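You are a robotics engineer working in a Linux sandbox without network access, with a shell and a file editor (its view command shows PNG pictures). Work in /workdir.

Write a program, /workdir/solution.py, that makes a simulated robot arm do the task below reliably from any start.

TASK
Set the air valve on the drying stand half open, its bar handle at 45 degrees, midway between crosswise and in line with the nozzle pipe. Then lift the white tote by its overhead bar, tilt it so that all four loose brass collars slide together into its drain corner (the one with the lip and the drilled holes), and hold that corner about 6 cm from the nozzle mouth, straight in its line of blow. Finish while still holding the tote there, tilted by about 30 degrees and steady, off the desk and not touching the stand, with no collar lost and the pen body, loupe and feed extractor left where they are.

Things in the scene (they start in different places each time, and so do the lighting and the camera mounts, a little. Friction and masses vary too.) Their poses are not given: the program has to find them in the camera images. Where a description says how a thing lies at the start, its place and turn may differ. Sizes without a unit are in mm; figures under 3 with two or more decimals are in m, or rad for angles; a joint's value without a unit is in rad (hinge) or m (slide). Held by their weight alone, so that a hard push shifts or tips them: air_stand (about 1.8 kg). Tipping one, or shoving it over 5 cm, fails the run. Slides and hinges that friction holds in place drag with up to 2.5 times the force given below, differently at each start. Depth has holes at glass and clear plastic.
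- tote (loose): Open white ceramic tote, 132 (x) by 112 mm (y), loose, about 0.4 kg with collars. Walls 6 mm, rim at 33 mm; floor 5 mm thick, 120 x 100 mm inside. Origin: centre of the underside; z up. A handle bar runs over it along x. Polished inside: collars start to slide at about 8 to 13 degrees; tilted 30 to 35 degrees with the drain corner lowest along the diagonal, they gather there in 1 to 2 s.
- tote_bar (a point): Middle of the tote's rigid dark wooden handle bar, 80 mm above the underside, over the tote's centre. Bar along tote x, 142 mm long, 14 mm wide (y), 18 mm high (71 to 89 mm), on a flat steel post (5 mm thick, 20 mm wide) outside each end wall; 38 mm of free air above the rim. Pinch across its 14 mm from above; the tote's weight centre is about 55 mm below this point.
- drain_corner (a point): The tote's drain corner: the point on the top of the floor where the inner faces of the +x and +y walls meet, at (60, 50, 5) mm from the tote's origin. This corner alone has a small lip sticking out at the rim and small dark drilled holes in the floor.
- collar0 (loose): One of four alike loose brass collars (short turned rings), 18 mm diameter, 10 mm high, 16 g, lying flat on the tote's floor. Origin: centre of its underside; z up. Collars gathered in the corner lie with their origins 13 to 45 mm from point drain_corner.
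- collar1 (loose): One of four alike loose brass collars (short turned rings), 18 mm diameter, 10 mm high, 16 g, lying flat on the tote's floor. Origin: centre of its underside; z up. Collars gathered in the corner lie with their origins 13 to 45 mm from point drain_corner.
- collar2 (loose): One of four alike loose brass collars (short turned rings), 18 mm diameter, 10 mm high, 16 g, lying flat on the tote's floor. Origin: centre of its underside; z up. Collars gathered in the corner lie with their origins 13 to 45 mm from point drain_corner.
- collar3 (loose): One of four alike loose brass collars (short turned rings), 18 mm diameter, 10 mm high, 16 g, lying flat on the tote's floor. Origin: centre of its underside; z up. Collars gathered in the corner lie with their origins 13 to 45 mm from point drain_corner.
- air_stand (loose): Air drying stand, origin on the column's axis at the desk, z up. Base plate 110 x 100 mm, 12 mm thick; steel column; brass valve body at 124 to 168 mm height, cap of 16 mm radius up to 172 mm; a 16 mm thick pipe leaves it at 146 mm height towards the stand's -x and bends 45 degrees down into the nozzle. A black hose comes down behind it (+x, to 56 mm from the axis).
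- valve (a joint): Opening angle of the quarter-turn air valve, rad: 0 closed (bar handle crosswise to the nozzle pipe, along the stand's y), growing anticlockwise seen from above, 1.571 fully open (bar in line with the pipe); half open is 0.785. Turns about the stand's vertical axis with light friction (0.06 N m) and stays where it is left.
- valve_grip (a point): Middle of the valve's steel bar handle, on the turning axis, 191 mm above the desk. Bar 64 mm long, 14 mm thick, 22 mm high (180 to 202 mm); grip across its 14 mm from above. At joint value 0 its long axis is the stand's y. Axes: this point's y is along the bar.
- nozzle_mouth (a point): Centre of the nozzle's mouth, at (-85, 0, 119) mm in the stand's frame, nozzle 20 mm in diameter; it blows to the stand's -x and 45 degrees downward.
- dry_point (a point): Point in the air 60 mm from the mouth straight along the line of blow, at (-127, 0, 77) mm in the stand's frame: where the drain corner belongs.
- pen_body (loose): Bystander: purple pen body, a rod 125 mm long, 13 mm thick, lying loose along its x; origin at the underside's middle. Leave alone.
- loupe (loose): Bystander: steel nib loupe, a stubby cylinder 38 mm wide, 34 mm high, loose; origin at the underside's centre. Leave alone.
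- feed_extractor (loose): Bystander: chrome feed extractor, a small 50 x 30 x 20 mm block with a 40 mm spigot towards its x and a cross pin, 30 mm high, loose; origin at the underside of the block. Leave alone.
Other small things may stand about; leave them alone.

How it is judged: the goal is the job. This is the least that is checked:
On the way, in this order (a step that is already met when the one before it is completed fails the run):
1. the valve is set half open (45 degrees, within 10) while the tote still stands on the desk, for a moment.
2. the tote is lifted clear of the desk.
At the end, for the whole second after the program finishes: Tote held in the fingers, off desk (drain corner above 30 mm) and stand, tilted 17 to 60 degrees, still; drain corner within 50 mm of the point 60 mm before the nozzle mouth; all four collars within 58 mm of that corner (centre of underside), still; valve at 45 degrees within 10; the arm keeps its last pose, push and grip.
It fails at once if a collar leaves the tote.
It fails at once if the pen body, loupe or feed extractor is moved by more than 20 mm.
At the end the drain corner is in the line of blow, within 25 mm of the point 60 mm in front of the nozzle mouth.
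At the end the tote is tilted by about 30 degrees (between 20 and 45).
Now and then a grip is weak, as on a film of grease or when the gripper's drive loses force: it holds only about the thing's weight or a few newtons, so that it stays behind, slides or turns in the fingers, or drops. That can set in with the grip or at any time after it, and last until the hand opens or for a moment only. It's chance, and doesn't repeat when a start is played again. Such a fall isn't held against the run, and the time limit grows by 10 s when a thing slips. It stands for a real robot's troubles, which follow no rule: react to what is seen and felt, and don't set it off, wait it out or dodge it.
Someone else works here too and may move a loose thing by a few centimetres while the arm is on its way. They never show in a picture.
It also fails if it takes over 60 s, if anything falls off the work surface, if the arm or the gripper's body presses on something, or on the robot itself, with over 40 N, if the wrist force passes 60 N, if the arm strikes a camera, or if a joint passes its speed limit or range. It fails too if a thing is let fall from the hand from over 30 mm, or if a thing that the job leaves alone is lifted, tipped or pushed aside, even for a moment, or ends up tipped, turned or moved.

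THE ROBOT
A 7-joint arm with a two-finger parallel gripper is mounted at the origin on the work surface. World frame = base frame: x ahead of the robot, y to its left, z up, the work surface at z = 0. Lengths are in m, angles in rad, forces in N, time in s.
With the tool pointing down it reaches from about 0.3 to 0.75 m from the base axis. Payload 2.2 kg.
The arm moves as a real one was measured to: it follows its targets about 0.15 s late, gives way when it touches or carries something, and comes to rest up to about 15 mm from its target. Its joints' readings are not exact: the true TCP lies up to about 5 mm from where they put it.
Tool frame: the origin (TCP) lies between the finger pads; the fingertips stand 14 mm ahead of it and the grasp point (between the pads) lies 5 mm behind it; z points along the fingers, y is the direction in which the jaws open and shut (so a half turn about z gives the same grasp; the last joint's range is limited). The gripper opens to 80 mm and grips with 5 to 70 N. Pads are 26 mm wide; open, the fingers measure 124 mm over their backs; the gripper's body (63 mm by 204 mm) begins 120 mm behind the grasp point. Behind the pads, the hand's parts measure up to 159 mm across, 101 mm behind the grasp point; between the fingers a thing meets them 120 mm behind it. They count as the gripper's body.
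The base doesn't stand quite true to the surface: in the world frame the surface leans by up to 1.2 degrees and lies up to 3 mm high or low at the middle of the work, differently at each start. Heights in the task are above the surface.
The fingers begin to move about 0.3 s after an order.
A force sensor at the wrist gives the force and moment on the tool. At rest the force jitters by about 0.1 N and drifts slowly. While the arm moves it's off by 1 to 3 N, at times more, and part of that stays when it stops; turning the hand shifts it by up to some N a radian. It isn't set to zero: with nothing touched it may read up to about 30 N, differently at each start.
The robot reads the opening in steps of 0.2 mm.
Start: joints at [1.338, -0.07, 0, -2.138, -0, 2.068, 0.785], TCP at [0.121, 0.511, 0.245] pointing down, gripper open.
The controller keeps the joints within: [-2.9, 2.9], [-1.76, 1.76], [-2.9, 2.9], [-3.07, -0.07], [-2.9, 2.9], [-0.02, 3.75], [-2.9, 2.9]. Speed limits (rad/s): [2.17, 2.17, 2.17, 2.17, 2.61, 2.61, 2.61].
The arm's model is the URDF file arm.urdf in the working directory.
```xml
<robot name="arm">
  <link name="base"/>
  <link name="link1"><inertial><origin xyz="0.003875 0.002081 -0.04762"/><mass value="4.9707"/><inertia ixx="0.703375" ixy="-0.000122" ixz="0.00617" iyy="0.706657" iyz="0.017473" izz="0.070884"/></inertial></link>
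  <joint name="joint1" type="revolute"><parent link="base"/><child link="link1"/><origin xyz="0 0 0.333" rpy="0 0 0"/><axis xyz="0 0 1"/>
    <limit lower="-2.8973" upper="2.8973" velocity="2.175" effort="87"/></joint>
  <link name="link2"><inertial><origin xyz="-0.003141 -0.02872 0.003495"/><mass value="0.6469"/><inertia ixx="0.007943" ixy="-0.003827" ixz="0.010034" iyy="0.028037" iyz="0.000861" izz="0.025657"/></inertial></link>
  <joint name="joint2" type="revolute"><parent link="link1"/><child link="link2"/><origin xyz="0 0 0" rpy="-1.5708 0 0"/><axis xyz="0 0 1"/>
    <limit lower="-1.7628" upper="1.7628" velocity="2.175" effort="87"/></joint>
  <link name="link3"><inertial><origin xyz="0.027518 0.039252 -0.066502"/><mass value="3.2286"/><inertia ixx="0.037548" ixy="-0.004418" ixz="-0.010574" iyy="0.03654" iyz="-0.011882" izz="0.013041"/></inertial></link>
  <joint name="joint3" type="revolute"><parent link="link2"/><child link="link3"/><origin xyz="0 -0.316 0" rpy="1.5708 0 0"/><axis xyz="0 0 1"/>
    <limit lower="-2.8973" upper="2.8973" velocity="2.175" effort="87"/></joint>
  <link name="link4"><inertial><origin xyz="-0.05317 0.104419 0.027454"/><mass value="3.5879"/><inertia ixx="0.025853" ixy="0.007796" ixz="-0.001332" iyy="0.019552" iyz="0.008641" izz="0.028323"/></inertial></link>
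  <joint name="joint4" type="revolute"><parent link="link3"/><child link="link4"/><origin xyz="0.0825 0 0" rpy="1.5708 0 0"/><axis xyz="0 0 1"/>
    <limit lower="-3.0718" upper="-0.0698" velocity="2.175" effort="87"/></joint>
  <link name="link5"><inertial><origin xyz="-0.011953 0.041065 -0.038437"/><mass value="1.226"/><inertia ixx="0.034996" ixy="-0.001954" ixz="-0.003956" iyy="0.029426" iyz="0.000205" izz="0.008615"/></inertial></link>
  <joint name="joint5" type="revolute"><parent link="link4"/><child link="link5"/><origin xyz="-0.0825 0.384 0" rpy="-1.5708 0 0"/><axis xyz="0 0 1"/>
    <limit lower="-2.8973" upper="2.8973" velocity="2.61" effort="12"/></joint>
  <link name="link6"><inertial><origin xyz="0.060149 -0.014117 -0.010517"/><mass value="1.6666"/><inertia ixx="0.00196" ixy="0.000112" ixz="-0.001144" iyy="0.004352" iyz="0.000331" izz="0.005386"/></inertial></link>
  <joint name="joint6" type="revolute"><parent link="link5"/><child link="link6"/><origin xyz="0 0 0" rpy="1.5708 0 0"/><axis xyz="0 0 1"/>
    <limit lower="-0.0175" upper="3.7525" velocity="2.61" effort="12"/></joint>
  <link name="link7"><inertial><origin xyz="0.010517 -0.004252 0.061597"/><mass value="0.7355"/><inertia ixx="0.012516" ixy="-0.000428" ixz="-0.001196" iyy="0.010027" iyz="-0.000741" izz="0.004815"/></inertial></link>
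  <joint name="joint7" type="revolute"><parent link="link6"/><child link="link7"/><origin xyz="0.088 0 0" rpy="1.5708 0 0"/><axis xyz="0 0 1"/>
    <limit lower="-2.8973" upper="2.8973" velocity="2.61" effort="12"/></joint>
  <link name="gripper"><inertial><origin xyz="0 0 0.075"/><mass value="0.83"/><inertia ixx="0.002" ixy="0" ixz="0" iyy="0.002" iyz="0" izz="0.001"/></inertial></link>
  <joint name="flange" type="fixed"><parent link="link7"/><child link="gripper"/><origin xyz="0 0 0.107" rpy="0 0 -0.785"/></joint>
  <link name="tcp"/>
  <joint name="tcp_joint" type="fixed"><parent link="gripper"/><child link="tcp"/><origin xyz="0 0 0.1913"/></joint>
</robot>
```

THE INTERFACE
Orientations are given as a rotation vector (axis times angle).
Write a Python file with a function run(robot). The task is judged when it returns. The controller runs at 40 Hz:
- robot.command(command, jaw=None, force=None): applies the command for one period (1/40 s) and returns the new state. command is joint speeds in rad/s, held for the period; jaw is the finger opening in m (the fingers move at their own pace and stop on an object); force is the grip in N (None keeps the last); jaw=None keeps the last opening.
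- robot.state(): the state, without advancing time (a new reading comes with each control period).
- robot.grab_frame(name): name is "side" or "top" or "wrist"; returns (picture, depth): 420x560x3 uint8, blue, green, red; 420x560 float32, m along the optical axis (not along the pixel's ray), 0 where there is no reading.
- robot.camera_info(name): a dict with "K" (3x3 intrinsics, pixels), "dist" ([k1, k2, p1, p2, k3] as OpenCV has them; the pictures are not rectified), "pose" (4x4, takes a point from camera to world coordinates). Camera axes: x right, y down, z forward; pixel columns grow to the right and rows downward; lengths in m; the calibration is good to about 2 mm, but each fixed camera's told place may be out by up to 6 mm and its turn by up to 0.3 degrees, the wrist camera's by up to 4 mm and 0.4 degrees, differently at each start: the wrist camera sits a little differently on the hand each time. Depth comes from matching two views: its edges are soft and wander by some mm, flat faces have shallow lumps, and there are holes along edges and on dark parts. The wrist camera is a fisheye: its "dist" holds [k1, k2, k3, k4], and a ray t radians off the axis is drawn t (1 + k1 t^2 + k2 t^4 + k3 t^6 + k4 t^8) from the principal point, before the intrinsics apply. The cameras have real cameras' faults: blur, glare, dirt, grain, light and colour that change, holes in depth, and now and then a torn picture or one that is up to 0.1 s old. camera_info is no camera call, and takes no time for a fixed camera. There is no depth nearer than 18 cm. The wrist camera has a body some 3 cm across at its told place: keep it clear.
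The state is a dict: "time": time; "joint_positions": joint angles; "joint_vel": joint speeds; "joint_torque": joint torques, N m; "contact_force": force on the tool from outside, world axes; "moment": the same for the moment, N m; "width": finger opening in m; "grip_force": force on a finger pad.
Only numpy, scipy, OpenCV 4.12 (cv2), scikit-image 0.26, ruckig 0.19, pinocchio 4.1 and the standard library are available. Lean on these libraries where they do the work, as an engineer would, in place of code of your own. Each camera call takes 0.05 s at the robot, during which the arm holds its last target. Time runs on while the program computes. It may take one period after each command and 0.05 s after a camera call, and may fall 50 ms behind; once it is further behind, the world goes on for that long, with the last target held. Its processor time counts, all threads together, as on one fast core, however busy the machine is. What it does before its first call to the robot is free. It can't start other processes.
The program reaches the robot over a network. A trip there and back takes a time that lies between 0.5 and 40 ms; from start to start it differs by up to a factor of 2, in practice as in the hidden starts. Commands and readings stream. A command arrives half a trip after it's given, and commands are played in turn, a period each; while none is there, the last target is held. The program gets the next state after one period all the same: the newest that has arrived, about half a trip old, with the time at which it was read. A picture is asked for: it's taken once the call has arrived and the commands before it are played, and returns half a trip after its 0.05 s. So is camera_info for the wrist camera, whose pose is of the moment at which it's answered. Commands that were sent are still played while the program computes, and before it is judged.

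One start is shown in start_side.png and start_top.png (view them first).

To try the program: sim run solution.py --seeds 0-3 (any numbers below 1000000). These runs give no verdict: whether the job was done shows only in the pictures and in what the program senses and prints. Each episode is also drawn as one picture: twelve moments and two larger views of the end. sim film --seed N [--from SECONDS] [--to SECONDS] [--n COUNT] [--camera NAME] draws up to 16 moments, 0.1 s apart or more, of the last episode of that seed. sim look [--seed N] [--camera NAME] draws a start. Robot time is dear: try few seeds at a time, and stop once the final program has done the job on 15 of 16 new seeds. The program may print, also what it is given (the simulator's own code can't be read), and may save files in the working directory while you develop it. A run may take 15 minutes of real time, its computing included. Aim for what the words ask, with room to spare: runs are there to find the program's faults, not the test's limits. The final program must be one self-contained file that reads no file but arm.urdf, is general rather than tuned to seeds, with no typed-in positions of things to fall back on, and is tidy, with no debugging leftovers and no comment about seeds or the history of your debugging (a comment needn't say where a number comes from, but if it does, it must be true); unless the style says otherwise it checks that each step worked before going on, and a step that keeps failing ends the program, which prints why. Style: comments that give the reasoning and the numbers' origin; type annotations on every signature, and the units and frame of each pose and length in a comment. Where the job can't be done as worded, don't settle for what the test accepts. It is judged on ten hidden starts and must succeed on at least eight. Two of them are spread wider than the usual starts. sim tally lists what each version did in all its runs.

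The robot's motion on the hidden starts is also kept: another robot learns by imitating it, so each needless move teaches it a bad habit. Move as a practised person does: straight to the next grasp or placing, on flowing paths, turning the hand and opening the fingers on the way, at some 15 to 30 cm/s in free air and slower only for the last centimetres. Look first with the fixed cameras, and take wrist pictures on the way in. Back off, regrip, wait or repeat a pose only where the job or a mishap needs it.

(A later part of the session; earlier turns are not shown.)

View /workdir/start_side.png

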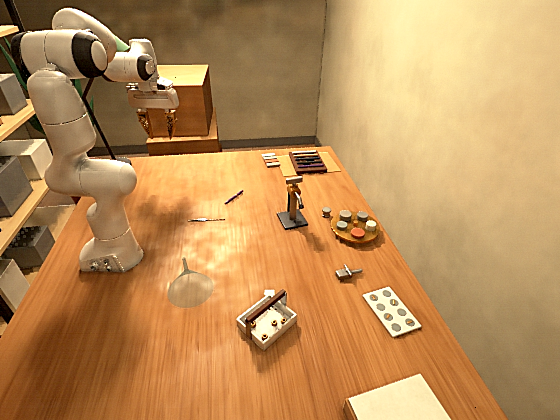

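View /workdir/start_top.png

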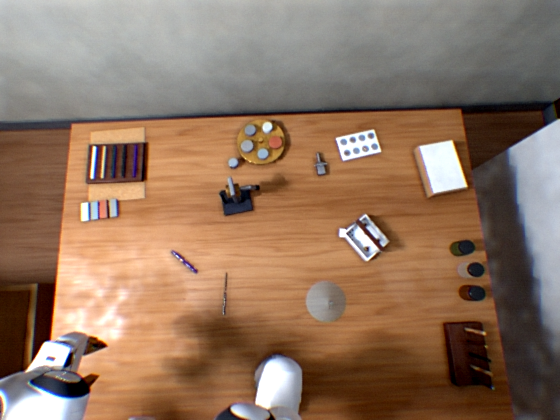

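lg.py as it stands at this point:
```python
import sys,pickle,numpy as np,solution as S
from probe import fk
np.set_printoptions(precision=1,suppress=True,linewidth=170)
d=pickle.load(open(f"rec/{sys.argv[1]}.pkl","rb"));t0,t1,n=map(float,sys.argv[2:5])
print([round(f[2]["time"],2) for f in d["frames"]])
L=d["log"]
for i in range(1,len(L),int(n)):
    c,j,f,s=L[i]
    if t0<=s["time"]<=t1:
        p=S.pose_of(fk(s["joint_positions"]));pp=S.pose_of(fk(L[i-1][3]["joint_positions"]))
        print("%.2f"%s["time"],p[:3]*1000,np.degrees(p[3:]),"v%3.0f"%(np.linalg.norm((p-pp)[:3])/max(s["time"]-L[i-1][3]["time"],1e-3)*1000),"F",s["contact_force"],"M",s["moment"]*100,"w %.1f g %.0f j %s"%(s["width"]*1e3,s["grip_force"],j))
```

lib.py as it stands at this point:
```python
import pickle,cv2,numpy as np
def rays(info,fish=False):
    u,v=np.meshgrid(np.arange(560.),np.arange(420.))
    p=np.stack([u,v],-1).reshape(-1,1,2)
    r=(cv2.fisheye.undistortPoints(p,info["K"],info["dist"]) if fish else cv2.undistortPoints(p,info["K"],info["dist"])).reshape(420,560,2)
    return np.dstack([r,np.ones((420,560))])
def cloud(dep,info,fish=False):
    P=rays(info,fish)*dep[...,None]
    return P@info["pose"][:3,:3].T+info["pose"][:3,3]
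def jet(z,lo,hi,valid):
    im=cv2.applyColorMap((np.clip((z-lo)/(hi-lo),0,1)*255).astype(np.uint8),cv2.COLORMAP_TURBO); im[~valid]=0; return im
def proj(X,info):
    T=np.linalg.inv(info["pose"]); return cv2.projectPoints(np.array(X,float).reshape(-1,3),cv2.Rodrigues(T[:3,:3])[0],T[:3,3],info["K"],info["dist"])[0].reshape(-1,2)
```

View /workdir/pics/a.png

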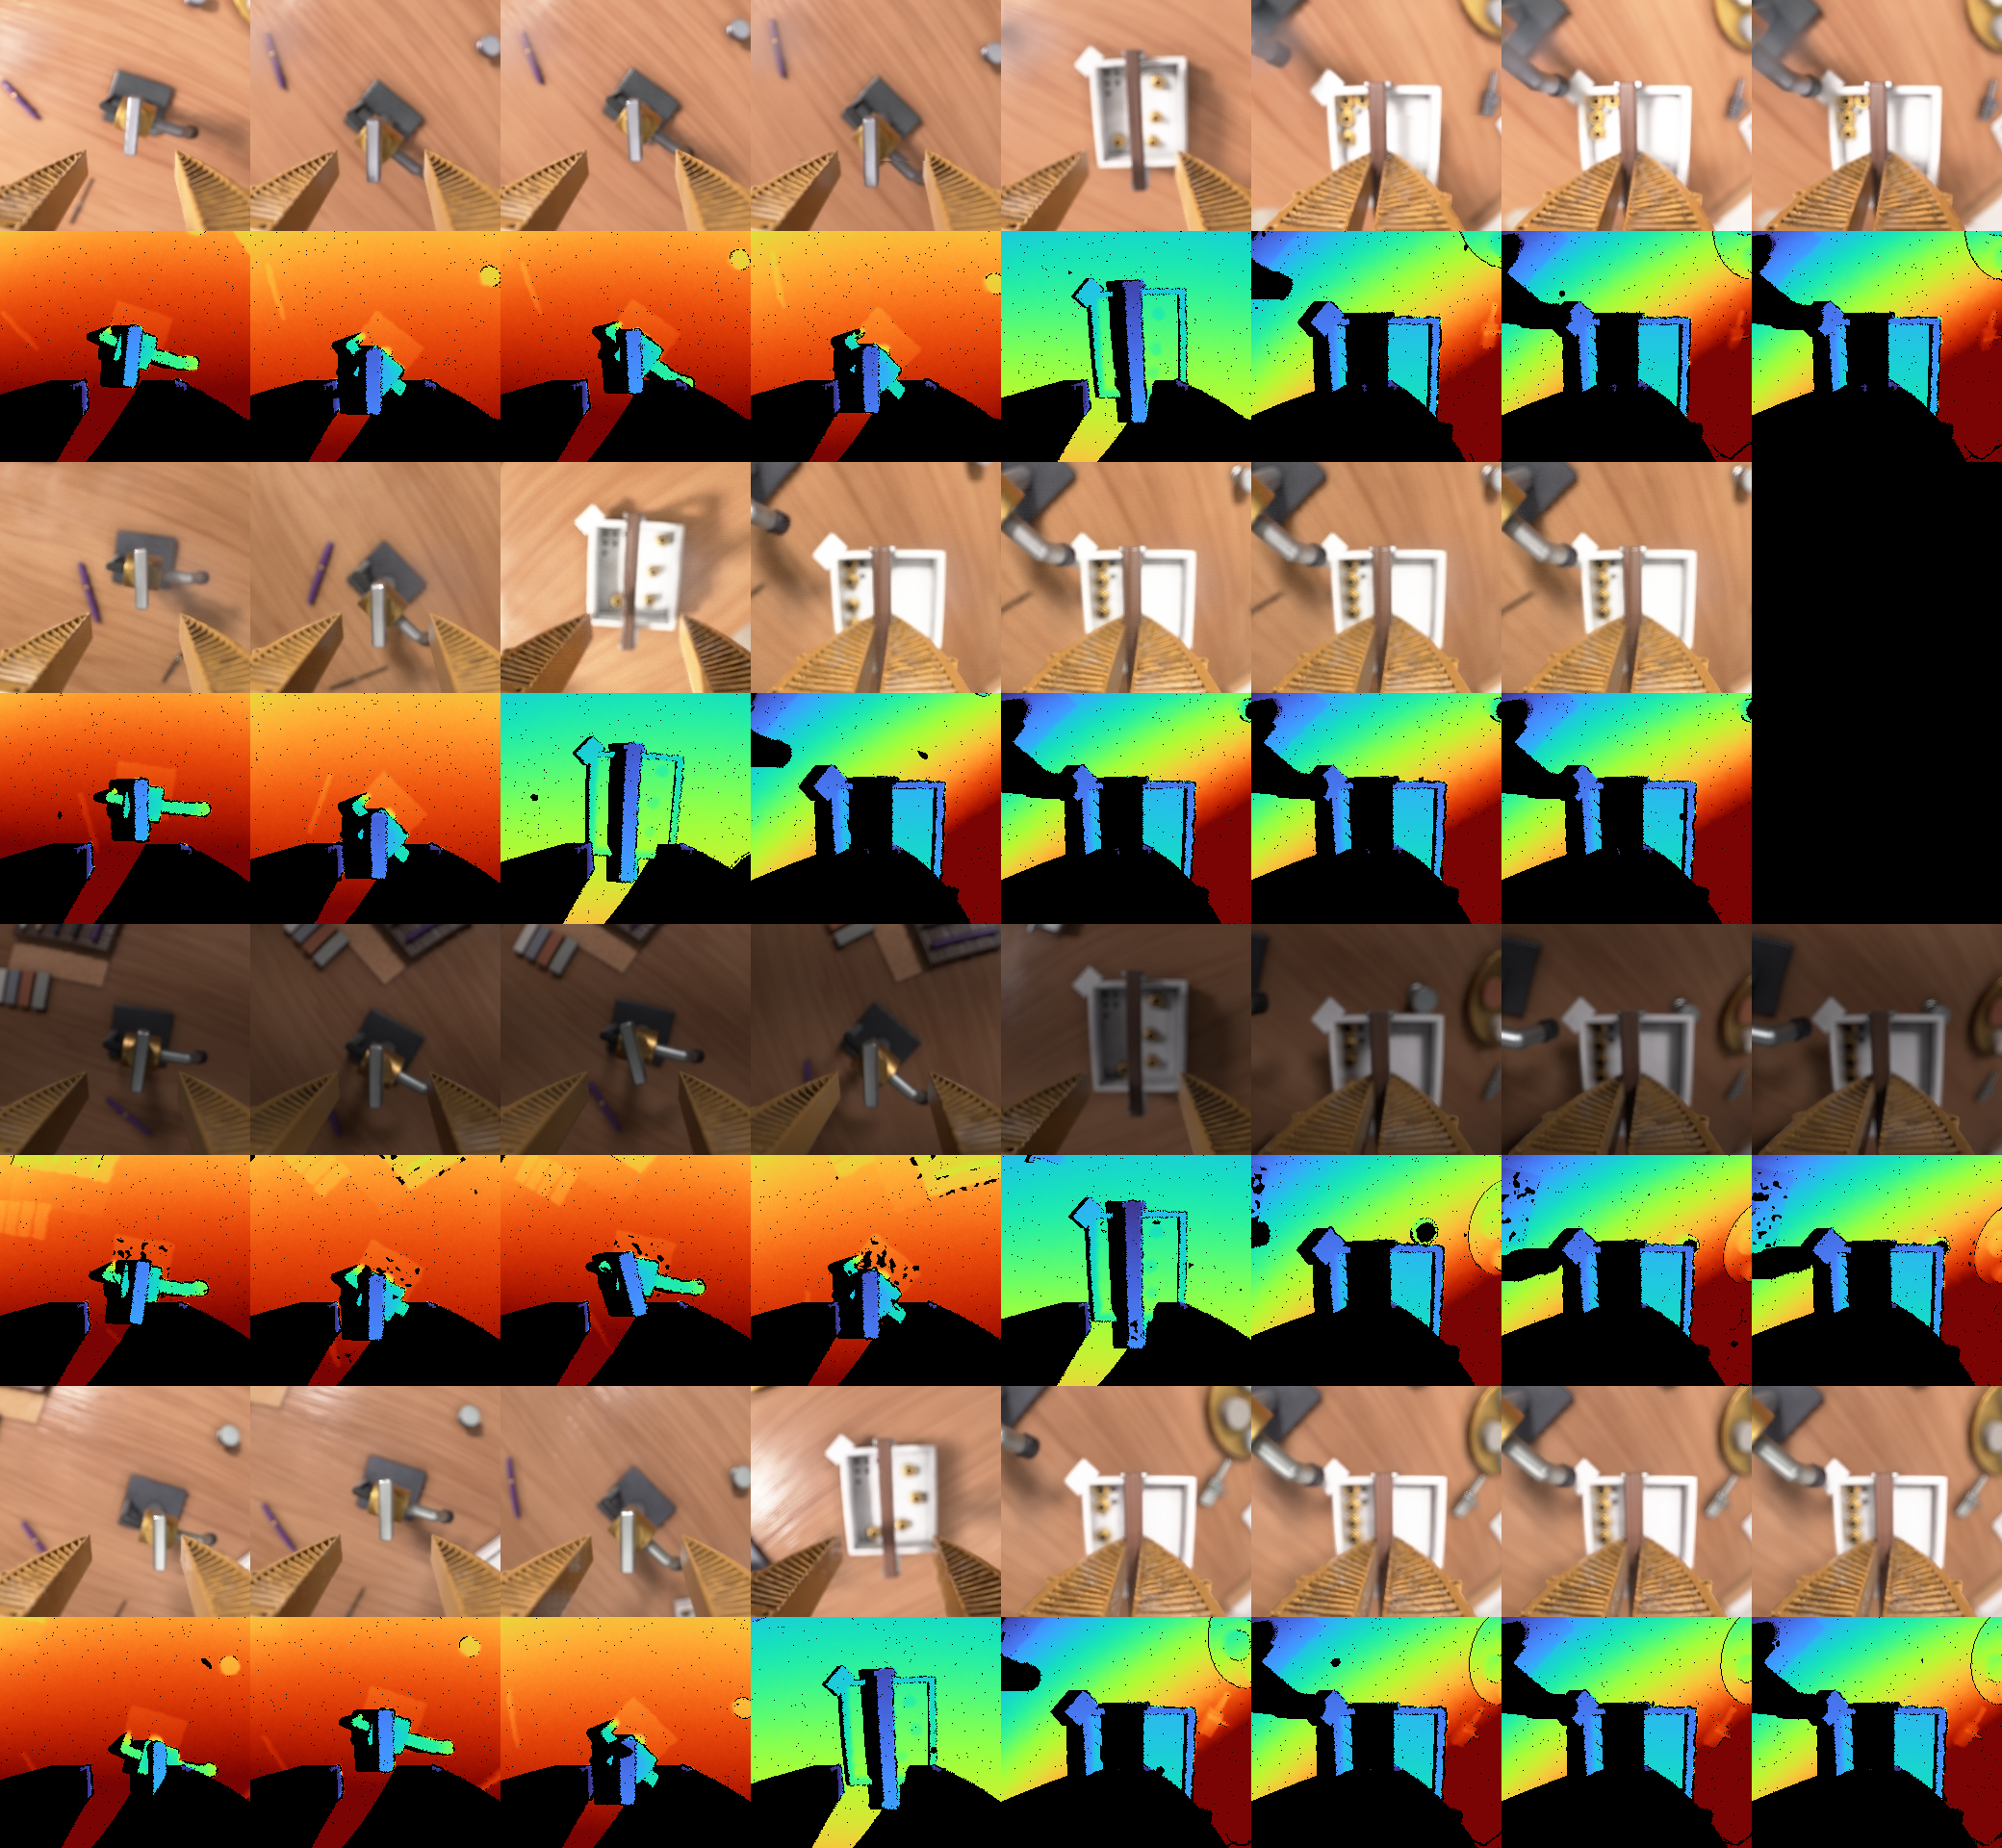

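```bash
cd /workdir; python lg.py 7ca07 2.2 6.2 3; python lg.py e265f 3.4 6 4;python lg.py 27a28 1.9 3.2 3
cat > t3.py <<'E'
import pickle,numpy as np,solution as S,sys,cv2
from lib import *
np.set_printoptions(precision=3,suppress=True)
class R:
    def __init__(s,d): s.d=d
    def camera_info(s,n): return s.d["info"][n]
    def grab_frame(s,n): return [f for f in s.d["frames"] if f[0]==n][0][1]
    def state(s): return s.d["log"][0][3]
ims=[]
for k in ["39e71","7ca07","e265f"]:
    d=pickle.load(open(f"rec/{k}.pkl","rb"));j=S.Job(R(d));g=j.tote_grasp()
    ob=np.vstack([S.to_parent(j.stand,S.STAND_OUTLINE),j.clutter])
    for p in np.linspace(S.raised(g,.065),j.drying_pose(0,.04),14):
        L=S.to_local(S.tool_frame(p),ob);D=np.minimum(S.hand_distance(L),S.tote_distance(S.to_local(j.held,L)))
        if D.min()<.025:print(k,p,D.min(),ob[D.argmin()])
    dep=d["frames"][0][1][1];ims.append(jet(cloud(dep,d["info"]["top"])[...,2],-.01,.1,dep>0))
cv2.imwrite("pics/a.png",np.hstack(ims))
E
python t3.py
```

View /workdir/pics/a.png

```text
[0.0, 2.58, 6.25, 7.14, 10.36, 13.18, 17.41, 18.77, 19.37, 19.96]
2.26 [569.9 378.1 270.2] [-0.3 -2.7 22.2] v175 F [ 3.3  6.8 -1.7] M [-39.    1.4 -10.9] w 79.9 g 0 j 0.08
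2.33 [579.1 376.7 269.3] [-0.5 -2.5 20.9] v100 F [ 3.4  5.6 -1.9] M [-37.5  -1.4  -8. ] w 79.9 g 0 j 0.08
2.41 [583.  377.7 266.6] [-0.7 -2.1 20.1] v 61 F [ 3.2  6.4 -1.4] M [-34.9   4.7  -9.6] w 79.9 g 0 j 0.08
2.48 [583.4 380.3 261.1] [-0.9 -1.7 19.7] v 97 F [ 3.2  6.9 -1. ] M [-21.9   3.5  -8. ] w 79.9 g 0 j 0.08
2.56 [581.4 382.2 252.7] [-1.2 -1.1 19.4] v123 F [ 2.1  7.4 -1.6] M [-17.3  11.1  -7.2] w 79.9 g 0 j 0.08
2.73 [578.9 382.7 238.6] [-1.8 -0.2 19.2] v 42 F [ 2.   7.6 -2.7] M [-22.7  14.3  -7.7] w 79.9 g 0 j 0.08
2.80 [579.1 382.3 237.8] [-1.8 -0.1 19.2] v  7 F [ 1.8  7.  -2. ] M [-24.1  14.9  -6.3] w 79.9 g 0 j 0.08
2.88 [579.7 382.2 238.5] [-1.8 -0.2 19.1] v 12 F [ 2.1  7.3 -1.6] M [-22.6  11.3  -6.9] w 79.9 g 0 j 0.08
2.95 [579.9 382.  238.6] [-1.7 -0.2 19.1] v  2 F [ 2.2  7.2 -1.8] M [-25.5  16.1  -7.8] w 79.9 g 0 j 0.08
3.02 [580.  382.  238.5] [-1.6 -0.1 19. ] v  4 F [ 2.1  7.  -1.4] M [-23.5  14.   -7.2] w 79.9 g 0 j 0.0
3.10 [580.5 381.9 236.9] [-1.5 -0.1 18.5] v 35 F [ 2.2  7.  -1. ] M [-20.8  13.   -7.4] w 79.9 g 0 j 0.0
3.17 [581.2 381.1 232.3] [-1.3 -0.1 17.8] v 77 F [ 1.9  6.9 -0.9] M [-25.3  13.6  -6.3] w 79.9 g 0 j 0.0
3.25 [582.4 380.1 224.7] [-1.2 -0.1 16.8] v115 F [ 2.1  6.8 -1.2] M [-26.9  13.7  -4.5] w 79.9 g 0 j 0.0
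3.33 [584.4 379.4 215.2] [-1.2 -0.1 15.6] v135 F [ 2.3  7.1 -1.4] M [-26.3  15.1  -6.1] w 78.9 g 0 j 0.0
3.40 [586.8 379.  205.6] [-1.1 -0.1 14.5] v126 F [ 2.5  7.  -1.9] M [-28.1  12.6  -4.6] w 73.0 g 0 j 0.0
3.48 [589.2 379.2 198.1] [-1.1 -0.2 13.5] v 93 F [ 2.  7. -3.] M [-28.6  12.8  -4.4] w 65.9 g 0 j 0.0
3.55 [591.1 379.9 193.6] [-0.9 -0.3 12.8] v 51 F [ 1.9  7.5 -2.4] M [-28.8  12.5  -5.8] w 58.5 g 0 j 0.0
3.62 [592.3 380.9 192.3] [-0.8 -0.4 12.3] v 20 F [ 2.3  6.8 -2.3] M [-25.5  13.5  -4.2] w 51.0 g 0 j 0.0
3.70 [593.2 382.1 192.7] [-0.6 -0.6 12. ] v 23 F [ 2.6  6.9 -1.2] M [-24.   12.5  -5. ] w 43.6 g 0 j 0.0
3.77 [593.7 383.1 193. ] [-0.4 -0.8 11.8] v 15 F [ 1.9  7.  -1.5] M [-28.   16.1  -3.3] w 36.0 g 0 j 0.0
3.85 [594.1 383.8 193.2] [-0.4 -0.9 11.8] v  9 F [ 2.   7.3 -1.8] M [-28.3  14.1  -3.7] w 28.5 g 0 j 0.0
3.92 [594.4 384.1 193.3] [-0.3 -0.9 11.8] v  4 F [ 1.9  7.2 -1.8] M [-29.   16.2  -3.4] w 20.9 g 0 j 0.0
4.00 [595.1 383.  193.3] [-0.3 -0.9 11.7] v 29 F [ 2.   7.6 -1.1] M [-1.5 38.1  0.8] w 13.5 g 4 j 0.0
4.08 [595.2 383.2 193.3] [-0.2 -0.9 11.6] v  1 F [ 2.1  6.2 -1.8] M [-63.7   6.9  -3. ] w 12.1 g 25 j 0.0
4.15 [595.2 383.2 193.3] [-0.2 -0.9 11.6] v  0 F [ 2.1  6.1 -2. ] M [-65.5   3.4  -2.1] w 12.1 g 25 j 0.0
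4.22 [595.2 383.2 193.3] [-0.2 -0.9 11.6] v  0 F [ 2.2  5.9 -1.9] M [-68.4   3.   -0.1] w 12.1 g 25 j 0.0
4.30 [595.1 383.2 193.3] [-0.2 -0.9 11.6] v  1 F [ 2.7  5.5 -1.8] M [-87.2  -8.8  -2.5] w 12.1 g 25 j 0.0
4.38 [595.1 383.3 193.3] [-0.1 -0.9 12.1] v  1 F [ 2.7  4.9 -1.4] M [-107.9   -5.3  -12.9] w 12.1 g 25 j 0.0
4.45 [595.  383.4 193.3] [-0.  -0.8 13.7] v  4 F [ 3.2  5.2 -0.5] M [-97.7 -20.8 -18.4] w 12.1 g 25 j 0.0
4.53 [594.8 384.  193.2] [ 0.2 -0.6 16.7] v  9 F [ 3.1  5.1 -0.5] M [-94.6 -21.2 -17.3] w 12.3 g 25 j 0.0
4.60 [594.5 384.7 193.2] [ 0.5 -0.5 20.6] v 10 F [ 2.7  5.6 -1. ] M [-86.5 -20.5 -20.3] w 12.3 g 25 j 0.0
4.67 [594.3 385.3 193.2] [ 0.6 -0.4 25.2] v  9 F [ 3.   6.1 -1.8] M [-80.5 -18.2 -23.6] w 12.3 g 25 j 0.0
4.75 [594.  385.9 193.3] [ 0.7 -0.4 30. ] v  9 F [ 2.8  6.1 -2.5] M [-74.5 -18.6 -24.4] w 12.3 g 25 j 0.0
4.83 [593.7 386.4 193.3] [ 0.8 -0.3 35. ] v  9 F [ 3.   5.7 -2.1] M [-65.8 -18.2 -24.6] w 12.3 g 25 j 0.0
4.90 [593.3 386.9 193.3] [ 0.9 -0.3 39.9] v  8 F [ 2.3  6.7 -3.1] M [-60.9 -13.5 -25.1] w 12.3 g 25 j 0.0
4.97 [593.1 387.3 193.3] [ 0.9 -0.3 44.3] v  6 F [ 2.6  6.6 -2.9] M [-57.4  -9.8 -26.3] w 12.3 g 25 j 0.0
5.05 [592.9 387.6 193.3] [ 0.9 -0.3 47.7] v  4 F [ 2.2  6.8 -3.1] M [-53.1  -6.9 -27. ] w 12.3 g 25 j 0.0
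5.12 [592.8 387.8 193.3] [ 1.  -0.2 50. ] v  2 F [ 2.   6.3 -3.6] M [-52.5  -5.8 -27.8] w 12.3 g 25 j 0.0
5.20 [592.7 387.8 193.3] [ 1.  -0.2 51.3] v  1 F [ 2.   6.6 -3.4] M [-55.5  -5.3 -28.1] w 12.3 g 25 j 0.0
5.28 [592.7 387.9 193.3] [ 1.  -0.2 51.9] v  0 F [ 2.2  6.4 -3.2] M [-58.8  -2.7 -28.9] w 12.3 g 25 j 0.08
5.35 [592.7 387.9 193.3] [ 1.  -0.2 52.3] v  0 F [ 2.   6.4 -3.4] M [-61.   -2.3 -29.4] w 12.3 g 25 j 0.08
5.42 [592.7 387.9 193.3] [ 1.  -0.2 52.4] v  0 F [ 2.   6.4 -3.4] M [-61.4   0.6 -28.7] w 12.3 g 25 j 0.08
5.50 [592.7 387.9 193.3] [ 1.  -0.2 52.5] v  0 F [ 2.   6.3 -3.3] M [-62.   -1.6 -29.2] w 12.3 g 25 j 0.08
5.58 [592.7 387.9 193.3] [ 1.  -0.2 52.6] v  1 F [ 2.1  6.2 -3.2] M [-55.9   0.5 -25.5] w 13.5 g 6 j 0.08
5.65 [592.8 388.3 193.5] [ 1.  -0.3 52.7] v 10 F [ 1.9  6.7 -2. ] M [-37.4   8.6 -18.7] w 19.2 g 0 j 0.08
5.72 [592.8 388.8 193.9] [ 1.1 -0.3 52.8] v  7 F [ 1.8  6.8 -1.6] M [-36.4   7.8 -19.8] w 26.3 g 0 j 0.08
5.80 [592.8 389.  194.1] [ 1.1 -0.3 52.8] v  2 F [ 1.8  6.8 -1.6] M [-36.6   7.7 -18.8] w 33.7 g 0 j 0.08
5.88 [592.8 389.  194.1] [ 1.1 -0.3 52.9] v  2 F [ 1.8  6.6 -1.7] M [-36.2   8.8 -17.9] w 41.3 g 0 j 0.08
5.95 [593.4 388.7 194.5] [ 1.  -0.4 53.2] v 16 F [ 1.9  6.7 -2. ] M [-37.2  12.6 -19.6] w 48.8 g 0 j 0.08
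6.03 [594.9 388.2 196.4] [ 1.  -0.7 53.6] v 44 F [ 1.8  7.1 -2.8] M [-36.5  11.  -19.8] w 56.2 g 0 j 0.08
6.10 [597.  387.4 201.5] [ 1.  -1.1 54. ] v 94 F [ 2.1  6.6 -2. ] M [-35.7  13.2 -19.9] w 63.8 g 0 j 0.08
6.17 [598.7 385.8 211.3] [ 1.3 -1.7 54.2] v153 F [ 1.9  7.4 -2.1] M [-31.6   4.4 -19.5] w 71.3 g 0 j 0.08
[0.0, 2.88, 6.43, 7.07, 9.97, 12.31, 15.72, 17.02, 17.61, 18.19]
3.41 [527.1 127.1 243.1] [ 0.4  1.7 24.7] v 60 F [1.9 9.1 6.3] M [-33.1   8.3  -0.4] w 79.9 g 0 j 0.0
3.51 [528.6 129.2 234.3] [ 0.6  1.5 23.9] v110 F [1.4 8.5 5.4] M [-31.   10.8  -2.9] w 79.9 g 0 j 0.0
3.61 [531.5 131.7 221.9] [ 0.7  1.4 22.6] v138 F [1.8 8.8 5. ] M [-32.2  11.   -4.3] w 79.9 g 0 j 0.0
3.71 [535.4 134.2 209.2] [ 0.6  1.4 21.2] v129 F [2.4 9.3 5.7] M [-27.1   5.7  -4.7] w 74.6 g 0 j 0.0
3.81 [538.8 135.9 199.4] [ 0.6  1.3 20. ] v 88 F [2.8 8.9 4.6] M [-28.2   7.7  -4. ] w 65.0 g 0 j 0.0
3.91 [541.  136.6 194.7] [ 0.6  1.2 19.1] v 31 F [2.3 9.1 4.2] M [-28.2   8.1  -6.5] w 55.2 g 0 j 0.0
4.01 [542.3 136.8 194.8] [ 0.6  1.  18.4] v 20 F [2.3 9.3 4.8] M [-29.3  11.   -6.9] w 45.2 g 0 j 0.0
4.11 [543.9 137.  196.4] [ 0.7  0.8 17.9] v 24 F [2.6 9.5 4.6] M [-29.4  11.1  -7.9] w 35.1 g 0 j 0.0
4.21 [545.1 137.4 197.7] [ 0.7  0.7 17.6] v 14 F [2.1 9.3 5. ] M [-30.   10.8  -6.7] w 25.3 g 0 j 0.0
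4.31 [545.8 136.6 198.1] [ 0.7  0.6 17.4] v 28 F [1.9 5.7 3.9] M [-145.2   10.3   -2.3] w 15.2 g 1 j 0.0
4.41 [545.8 136.3 198.1] [ 0.8  0.6 17.3] v  0 F [2.6 7.3 2.8] M [-88.4  -2.3   3.3] w 12.3 g 25 j 0.0
4.51 [545.9 136.2 198.1] [ 0.8  0.6 17.3] v  0 F [2.6 7.4 2.9] M [-84.1  -1.7   1.1] w 12.3 g 25 j 0.0
4.61 [545.8 136.3 198.1] [ 0.8  0.6 17.3] v  1 F [2.8 7.1 2.8] M [-98.5  -5.4  -0.7] w 12.3 g 25 j 0.0
4.71 [545.8 136.3 198.1] [ 0.8  0.6 17.9] v  0 F [2.7 6.6 2.7] M [-104.5   -3.   -11.1] w 12.1 g 25 j 0.0
4.81 [545.8 136.5 198.1] [ 0.8  0.6 20.6] v  4 F [2.7 7.3 3.4] M [-84.   -9.3 -19.3] w 12.1 g 25 j 0.0
4.91 [545.7 137.  198.1] [ 0.9  0.6 25.4] v  5 F [2.5 8.1 3.4] M [-69.6  -8.9 -14.6] w 12.1 g 25 j 0.0
5.01 [545.6 137.3 198.1] [ 0.9  0.7 31.4] v  2 F [2.1 7.8 3.3] M [-59.3  -8.3 -10.6] w 12.1 g 25 j 0.0
5.11 [545.6 137.3 198.1] [ 1.   0.7 37.7] v  0 F [2.4 8.  2.2] M [-51.9  -9.9  -7.2] w 12.1 g 25 j 0.0
5.21 [545.6 137.3 198.1] [ 1.   0.7 43. ] v  0 F [1.9 8.7 2.4] M [-49.4 -14.9  -3.5] w 12.1 g 25 j 0.0
5.31 [545.6 137.3 198.1] [ 1.   0.7 46.4] v  0 F [2.9 8.3 2.3] M [-48.4 -23.9  -0.7] w 12.1 g 25 j 0.0
5.41 [545.6 137.3 198.2] [ 1.   0.7 48.1] v  0 F [3.  8.7 1.9] M [-53.  -26.9  -0.1] w 12.1 g 25 j 0.0
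5.51 [545.6 137.3 198.2] [ 1.   0.7 48.8] v  0 F [3.1 8.7 2.2] M [-54.1 -29.5  -0.1] w 12.1 g 25 j 0.08
5.61 [545.6 137.3 198.2] [ 1.   0.7 49.1] v  0 F [2.8 8.5 2.2] M [-55.  -31.   -2.2] w 12.1 g 25 j 0.08
5.71 [545.6 137.3 198.2] [ 1.   0.7 49.2] v  0 F [2.9 8.4 2.3] M [-55.7 -32.9  -0.4] w 12.1 g 25 j 0.08
5.81 [545.7 137.4 198.2] [ 1.   0.7 49.3] v  4 F [1.2 8.6 4.7] M [-39.7   6.7   9.3] w 15.6 g 0 j 0.08
5.91 [546.6 138.3 199.4] [ 1.   0.5 49.4] v 19 F [1.8 9.4 4.9] M [-34.8   2.8  12. ] w 24.6 g 0 j 0.08
[0.0, 2.85, 3.87, 7.36, 9.38, 13.68, 15.05, 15.64, 16.23]
1.95 [450.6 296.2 271.3] [ 1.1 -1.4 38.6] v290 F [-1.4 10.8  3.1] M [ -4.4  16.2 -29.8] w 79.9 g 0 j 0.08
2.02 [468.7 284.2 272.3] [ 0.9 -1.5 36.6] v291 F [ 0.4 11.3  2. ] M [ -3.1  17.2 -30.4] w 79.9 g 0 j 0.08
2.10 [486.8 272.  273.6] [ 0.7 -1.7 34.6] v290 F [-0.5 11.8  3.8] M [ -1.   16.6 -31.6] w 79.9 g 0 j 0.08
2.17 [504.7 259.7 275.1] [ 0.4 -1.8 32.7] v290 F [-0.7 11.8  2.5] M [  0.4  17.3 -32.2] w 79.9 g 0 j 0.08
2.25 [522.4 247.3 276.6] [ 0.2 -1.9 30.8] v289 F [ 0.2 10.6  3.2] M [  0.9  19.6 -32.3] w 79.9 g 0 j 0.08
2.33 [540.  235.  278.1] [-0.1 -2.  29. ] v285 F [-0.8 11.1  2.8] M [ -1.   16.2 -32.2] w 79.9 g 0 j 0.08
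2.40 [556.8 223.5 279.4] [-0.3 -2.  27.3] v264 F [-1.4 11.6  3.4] M [ -1.4  12.3 -33.9] w 79.9 g 0 j 0.08
2.48 [571.6 214.  280.2] [-0.4 -1.9 25.8] v217 F [ 0.4 11.1  3.6] M [ -6.6   5.  -35.8] w 79.9 g 0 j 0.08
2.55 [582.7 207.7 280. ] [-0.4 -1.6 24.7] v144 F [ 0.1 11.5  3.6] M [-10.1   1.7 -37.1] w 79.9 g 0 j 0.08
2.62 [589.1 205.5 278.8] [-0.4 -1.2 24.1] v 69 F [ 0.7 11.   3.9] M [ -8.7   1.1 -34.7] w 79.9 g 0 j 0.08
2.70 [591.2 207.  275.4] [-0.3 -0.8 23.8] v 68 F [ 0.7 11.8  4. ] M [  0.5   4.5 -35. ] w 79.9 g 0 j 0.08
2.77 [590.2 210.  268.8] [-0.4 -0.2 23.6] v110 F [-1.  12.3  3.7] M [  2.6  25.7 -34. ] w 79.9 g 0 j 0.08
2.85 [588.4 212.4 260.7] [-0.6  0.6 23.6] v115 F [-0.3 12.6  3. ] M [ 12.5   9.  -34.4] w 79.9 g 0 j 0.08
3.02 [586.4 213.3 248.8] [-0.9  1.6 23.4] v 30 F [-0.7 12.4  2.4] M [  6.6   7.8 -33.2] w 79.9 g 0 j 0.08
3.09 [586.5 212.9 248.5] [-0.8  1.7 23.3] v  6 F [-0.7 12.1  3.7] M [  2.    7.3 -35.6] w 79.9 g 0 j 0.08
3.17 [586.6 212.8 248.5] [-0.7  1.7 23.2] v  2 F [-0.5 12.2  3.3] M [  3.3  11.2 -33.5] w 79.9 g 0 j 0.08
39e71 [ 0.473 -0.104  0.14  -0.008 -0.005 -0.623] 0.024527226779085268 [ 0.465 -0.085  0.04 ]
39e71 [ 0.476 -0.069  0.146 -0.09  -0.024 -0.357] 0.015881959786323882 [ 0.466 -0.111  0.038]
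39e71 [ 0.477 -0.051  0.148 -0.131 -0.033 -0.224] 0.00928810857489143 [ 0.466 -0.111  0.038]
39e71 [ 0.479 -0.033  0.151 -0.173 -0.043 -0.091] 0.014968889425112809 [ 0.472 -0.092  0.04 ]
39e71 [ 0.48  -0.016  0.154 -0.214 -0.052  0.042] 0.017995908976252476 [ 0.465 -0.085  0.04 ]
7ca07 [ 0.536 -0.202  0.139 -0.006 -0.015 -0.414] 0.02472183332570206 [ 0.526 -0.205  0.039]
7ca07 [ 0.543 -0.172  0.141 -0.048 -0.021 -0.302] 0.007675813203717883 [ 0.551 -0.223  0.035]
7ca07 [ 0.551 -0.141  0.144 -0.09  -0.027 -0.19 ] 0.0027369565425055843 [ 0.515 -0.2    0.037]
7ca07 [ 0.558 -0.11   0.147 -0.132 -0.033 -0.077] 0.018892574265002342 [ 0.55  -0.193  0.034]
e265f [ 0.548 -0.302  0.138  0.011  0.014  0.497] 0.021471824559056146 [ 0.576 -0.31   0.041]
e265f [ 0.552 -0.283  0.141 -0.031  0.002  0.547] 0.01674958049123183 [ 0.576 -0.31   0.041]
e265f [ 0.555 -0.264  0.144 -0.073 -0.011  0.597] 0.0070567980348946 [ 0.576 -0.31   0.041]
e265f [ 0.559 -0.244  0.148 -0.116 -0.023  0.647] 0.005603365621284613 [ 0.576 -0.31   0.041]
e265f [ 0.563 -0.225  0.151 -0.158 -0.036  0.696] 0.01391198094852709 [ 0.58  -0.306  0.041]
e265f [ 0.566 -0.206  0.154 -0.2   -0.048  0.746] 0.023473055780095085 [ 0.529 -0.31   0.037]
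```

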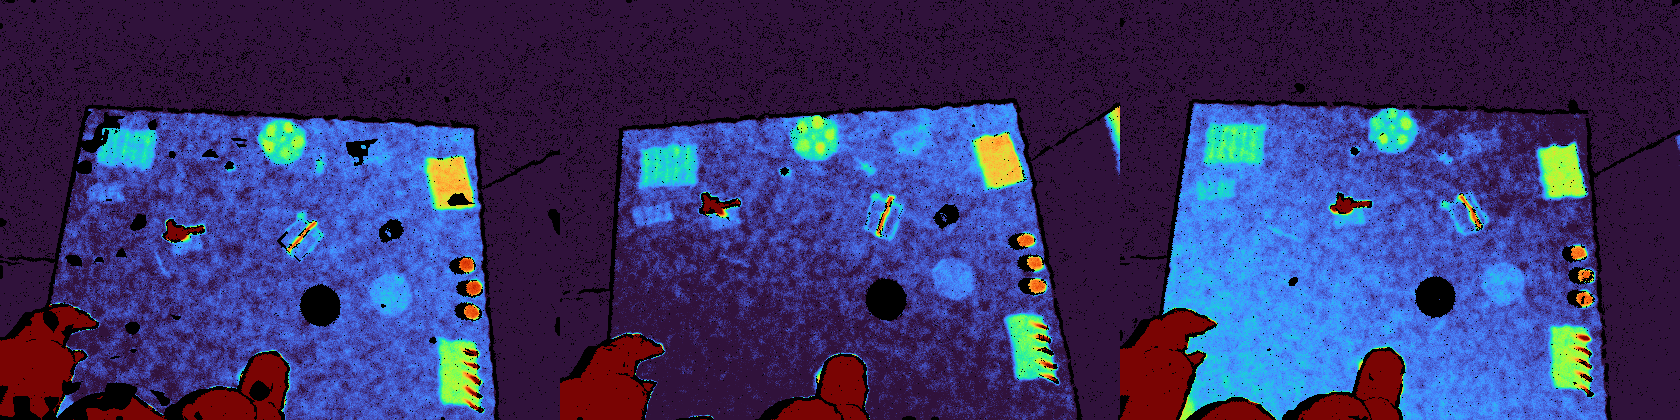

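```bash
cd /workdir; cat > c2d.py <<'E'
import numpy as np
rng=np.random.default_rng(0);N=300;r=.009
def sim(P,mu,prog,T):
    P=P.copy();V=np.zeros_like(P);W=np.zeros(P.shape[:2]);dt=5e-4;k=4e5;c=500;m=mu[:,None]
    for i in range(int(T/dt)):
        tilt,d=prog(i*dt);d=d*np.ones(len(P));A=np.zeros_like(P)+(9.81*np.sin(tilt)*np.stack([np.cos(d),np.sin(d)],-1))[:,None];al=np.zeros_like(W)
        for ax,lim in((0,.051),(1,.041)):
            for s in(1,-1):
                pen=s*P[...,ax]-lim;f=np.where(pen>0,np.maximum(k*pen+c*s*V[...,ax],0),0);A[...,ax]-=s*f
                sg=s if ax==0 else -s;vt=V[...,1-ax]+sg*W*r;ft=-np.clip(300*vt,-m*f,m*f);A[...,1-ax]+=ft;al+=sg*ft/(.6*r)
        for a in range(4):
            for b in range(a):
                D=P[:,a]-P[:,b];L=np.linalg.norm(D,axis=1);n=D/L[:,None];t=np.stack([-n[:,1],n[:,0]],1);dv=V[:,a]-V[:,b]
                f=np.where(L<2*r,np.maximum(k/2*(2*r-L)-c/2*(dv*n).sum(1),0),0);vt=(dv*t).sum(1)-r*(W[:,a]+W[:,b]);ft=-np.clip(150*vt,-.3*f,.3*f)
                F=f[:,None]*n+ft[:,None]*t;A[:,a]+=F;A[:,b]-=F;al[:,a]-=ft/(.6*r);al[:,b]-=ft/(.6*r)
        V+=A*dt;W+=al*dt;s=np.sqrt((V**2).sum(-1)+.6*(W*r)**2)+1e-9;g=np.maximum(1-m*9.81*np.cos(tilt)*dt/s,0);V*=g[...,None];W*=g;P+=V*dt
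    return P
far=lambda P:np.linalg.norm(P-(.06,.05),axis=-1).max(1)
R=np.radians
if __name__=="__main__":
    P0=np.array([[36,-26],[0,-26],[-36,-26],[-34,24]])/1e3+rng.uniform(-.008,.008,(N,4,2));mu=rng.uniform(.14,.23,N)
    b=np.sort(np.arctan2(.041-P0[...,1],.051-P0[...,0]),1)
    dirs=[R(x)*np.ones(N) for x in(25,30,35,40,45,50,55,60)]+[(b[:,1]+b[:,2])/2]
    D=np.concatenate(dirs)+rng.normal(0,R(3),N*9)
    P=sim(np.tile(P0,(9,1,1)),np.tile(mu,9),lambda t:(R(32)*min(t/2,1),D+(R(40)-D)*np.clip((t-2.2)/.6,0,1)),3.5)
    print((far(P).reshape(9,N)>.056).mean(1))
E
time python c2d.py
```

```text
[0.50333333 0.21       0.05       0.00333333 0.00666667 0.11333333
 0.34333333 0.78       0.03333333]

real	0m51.721s
user	0m51.223s
sys	0m0.690s
```

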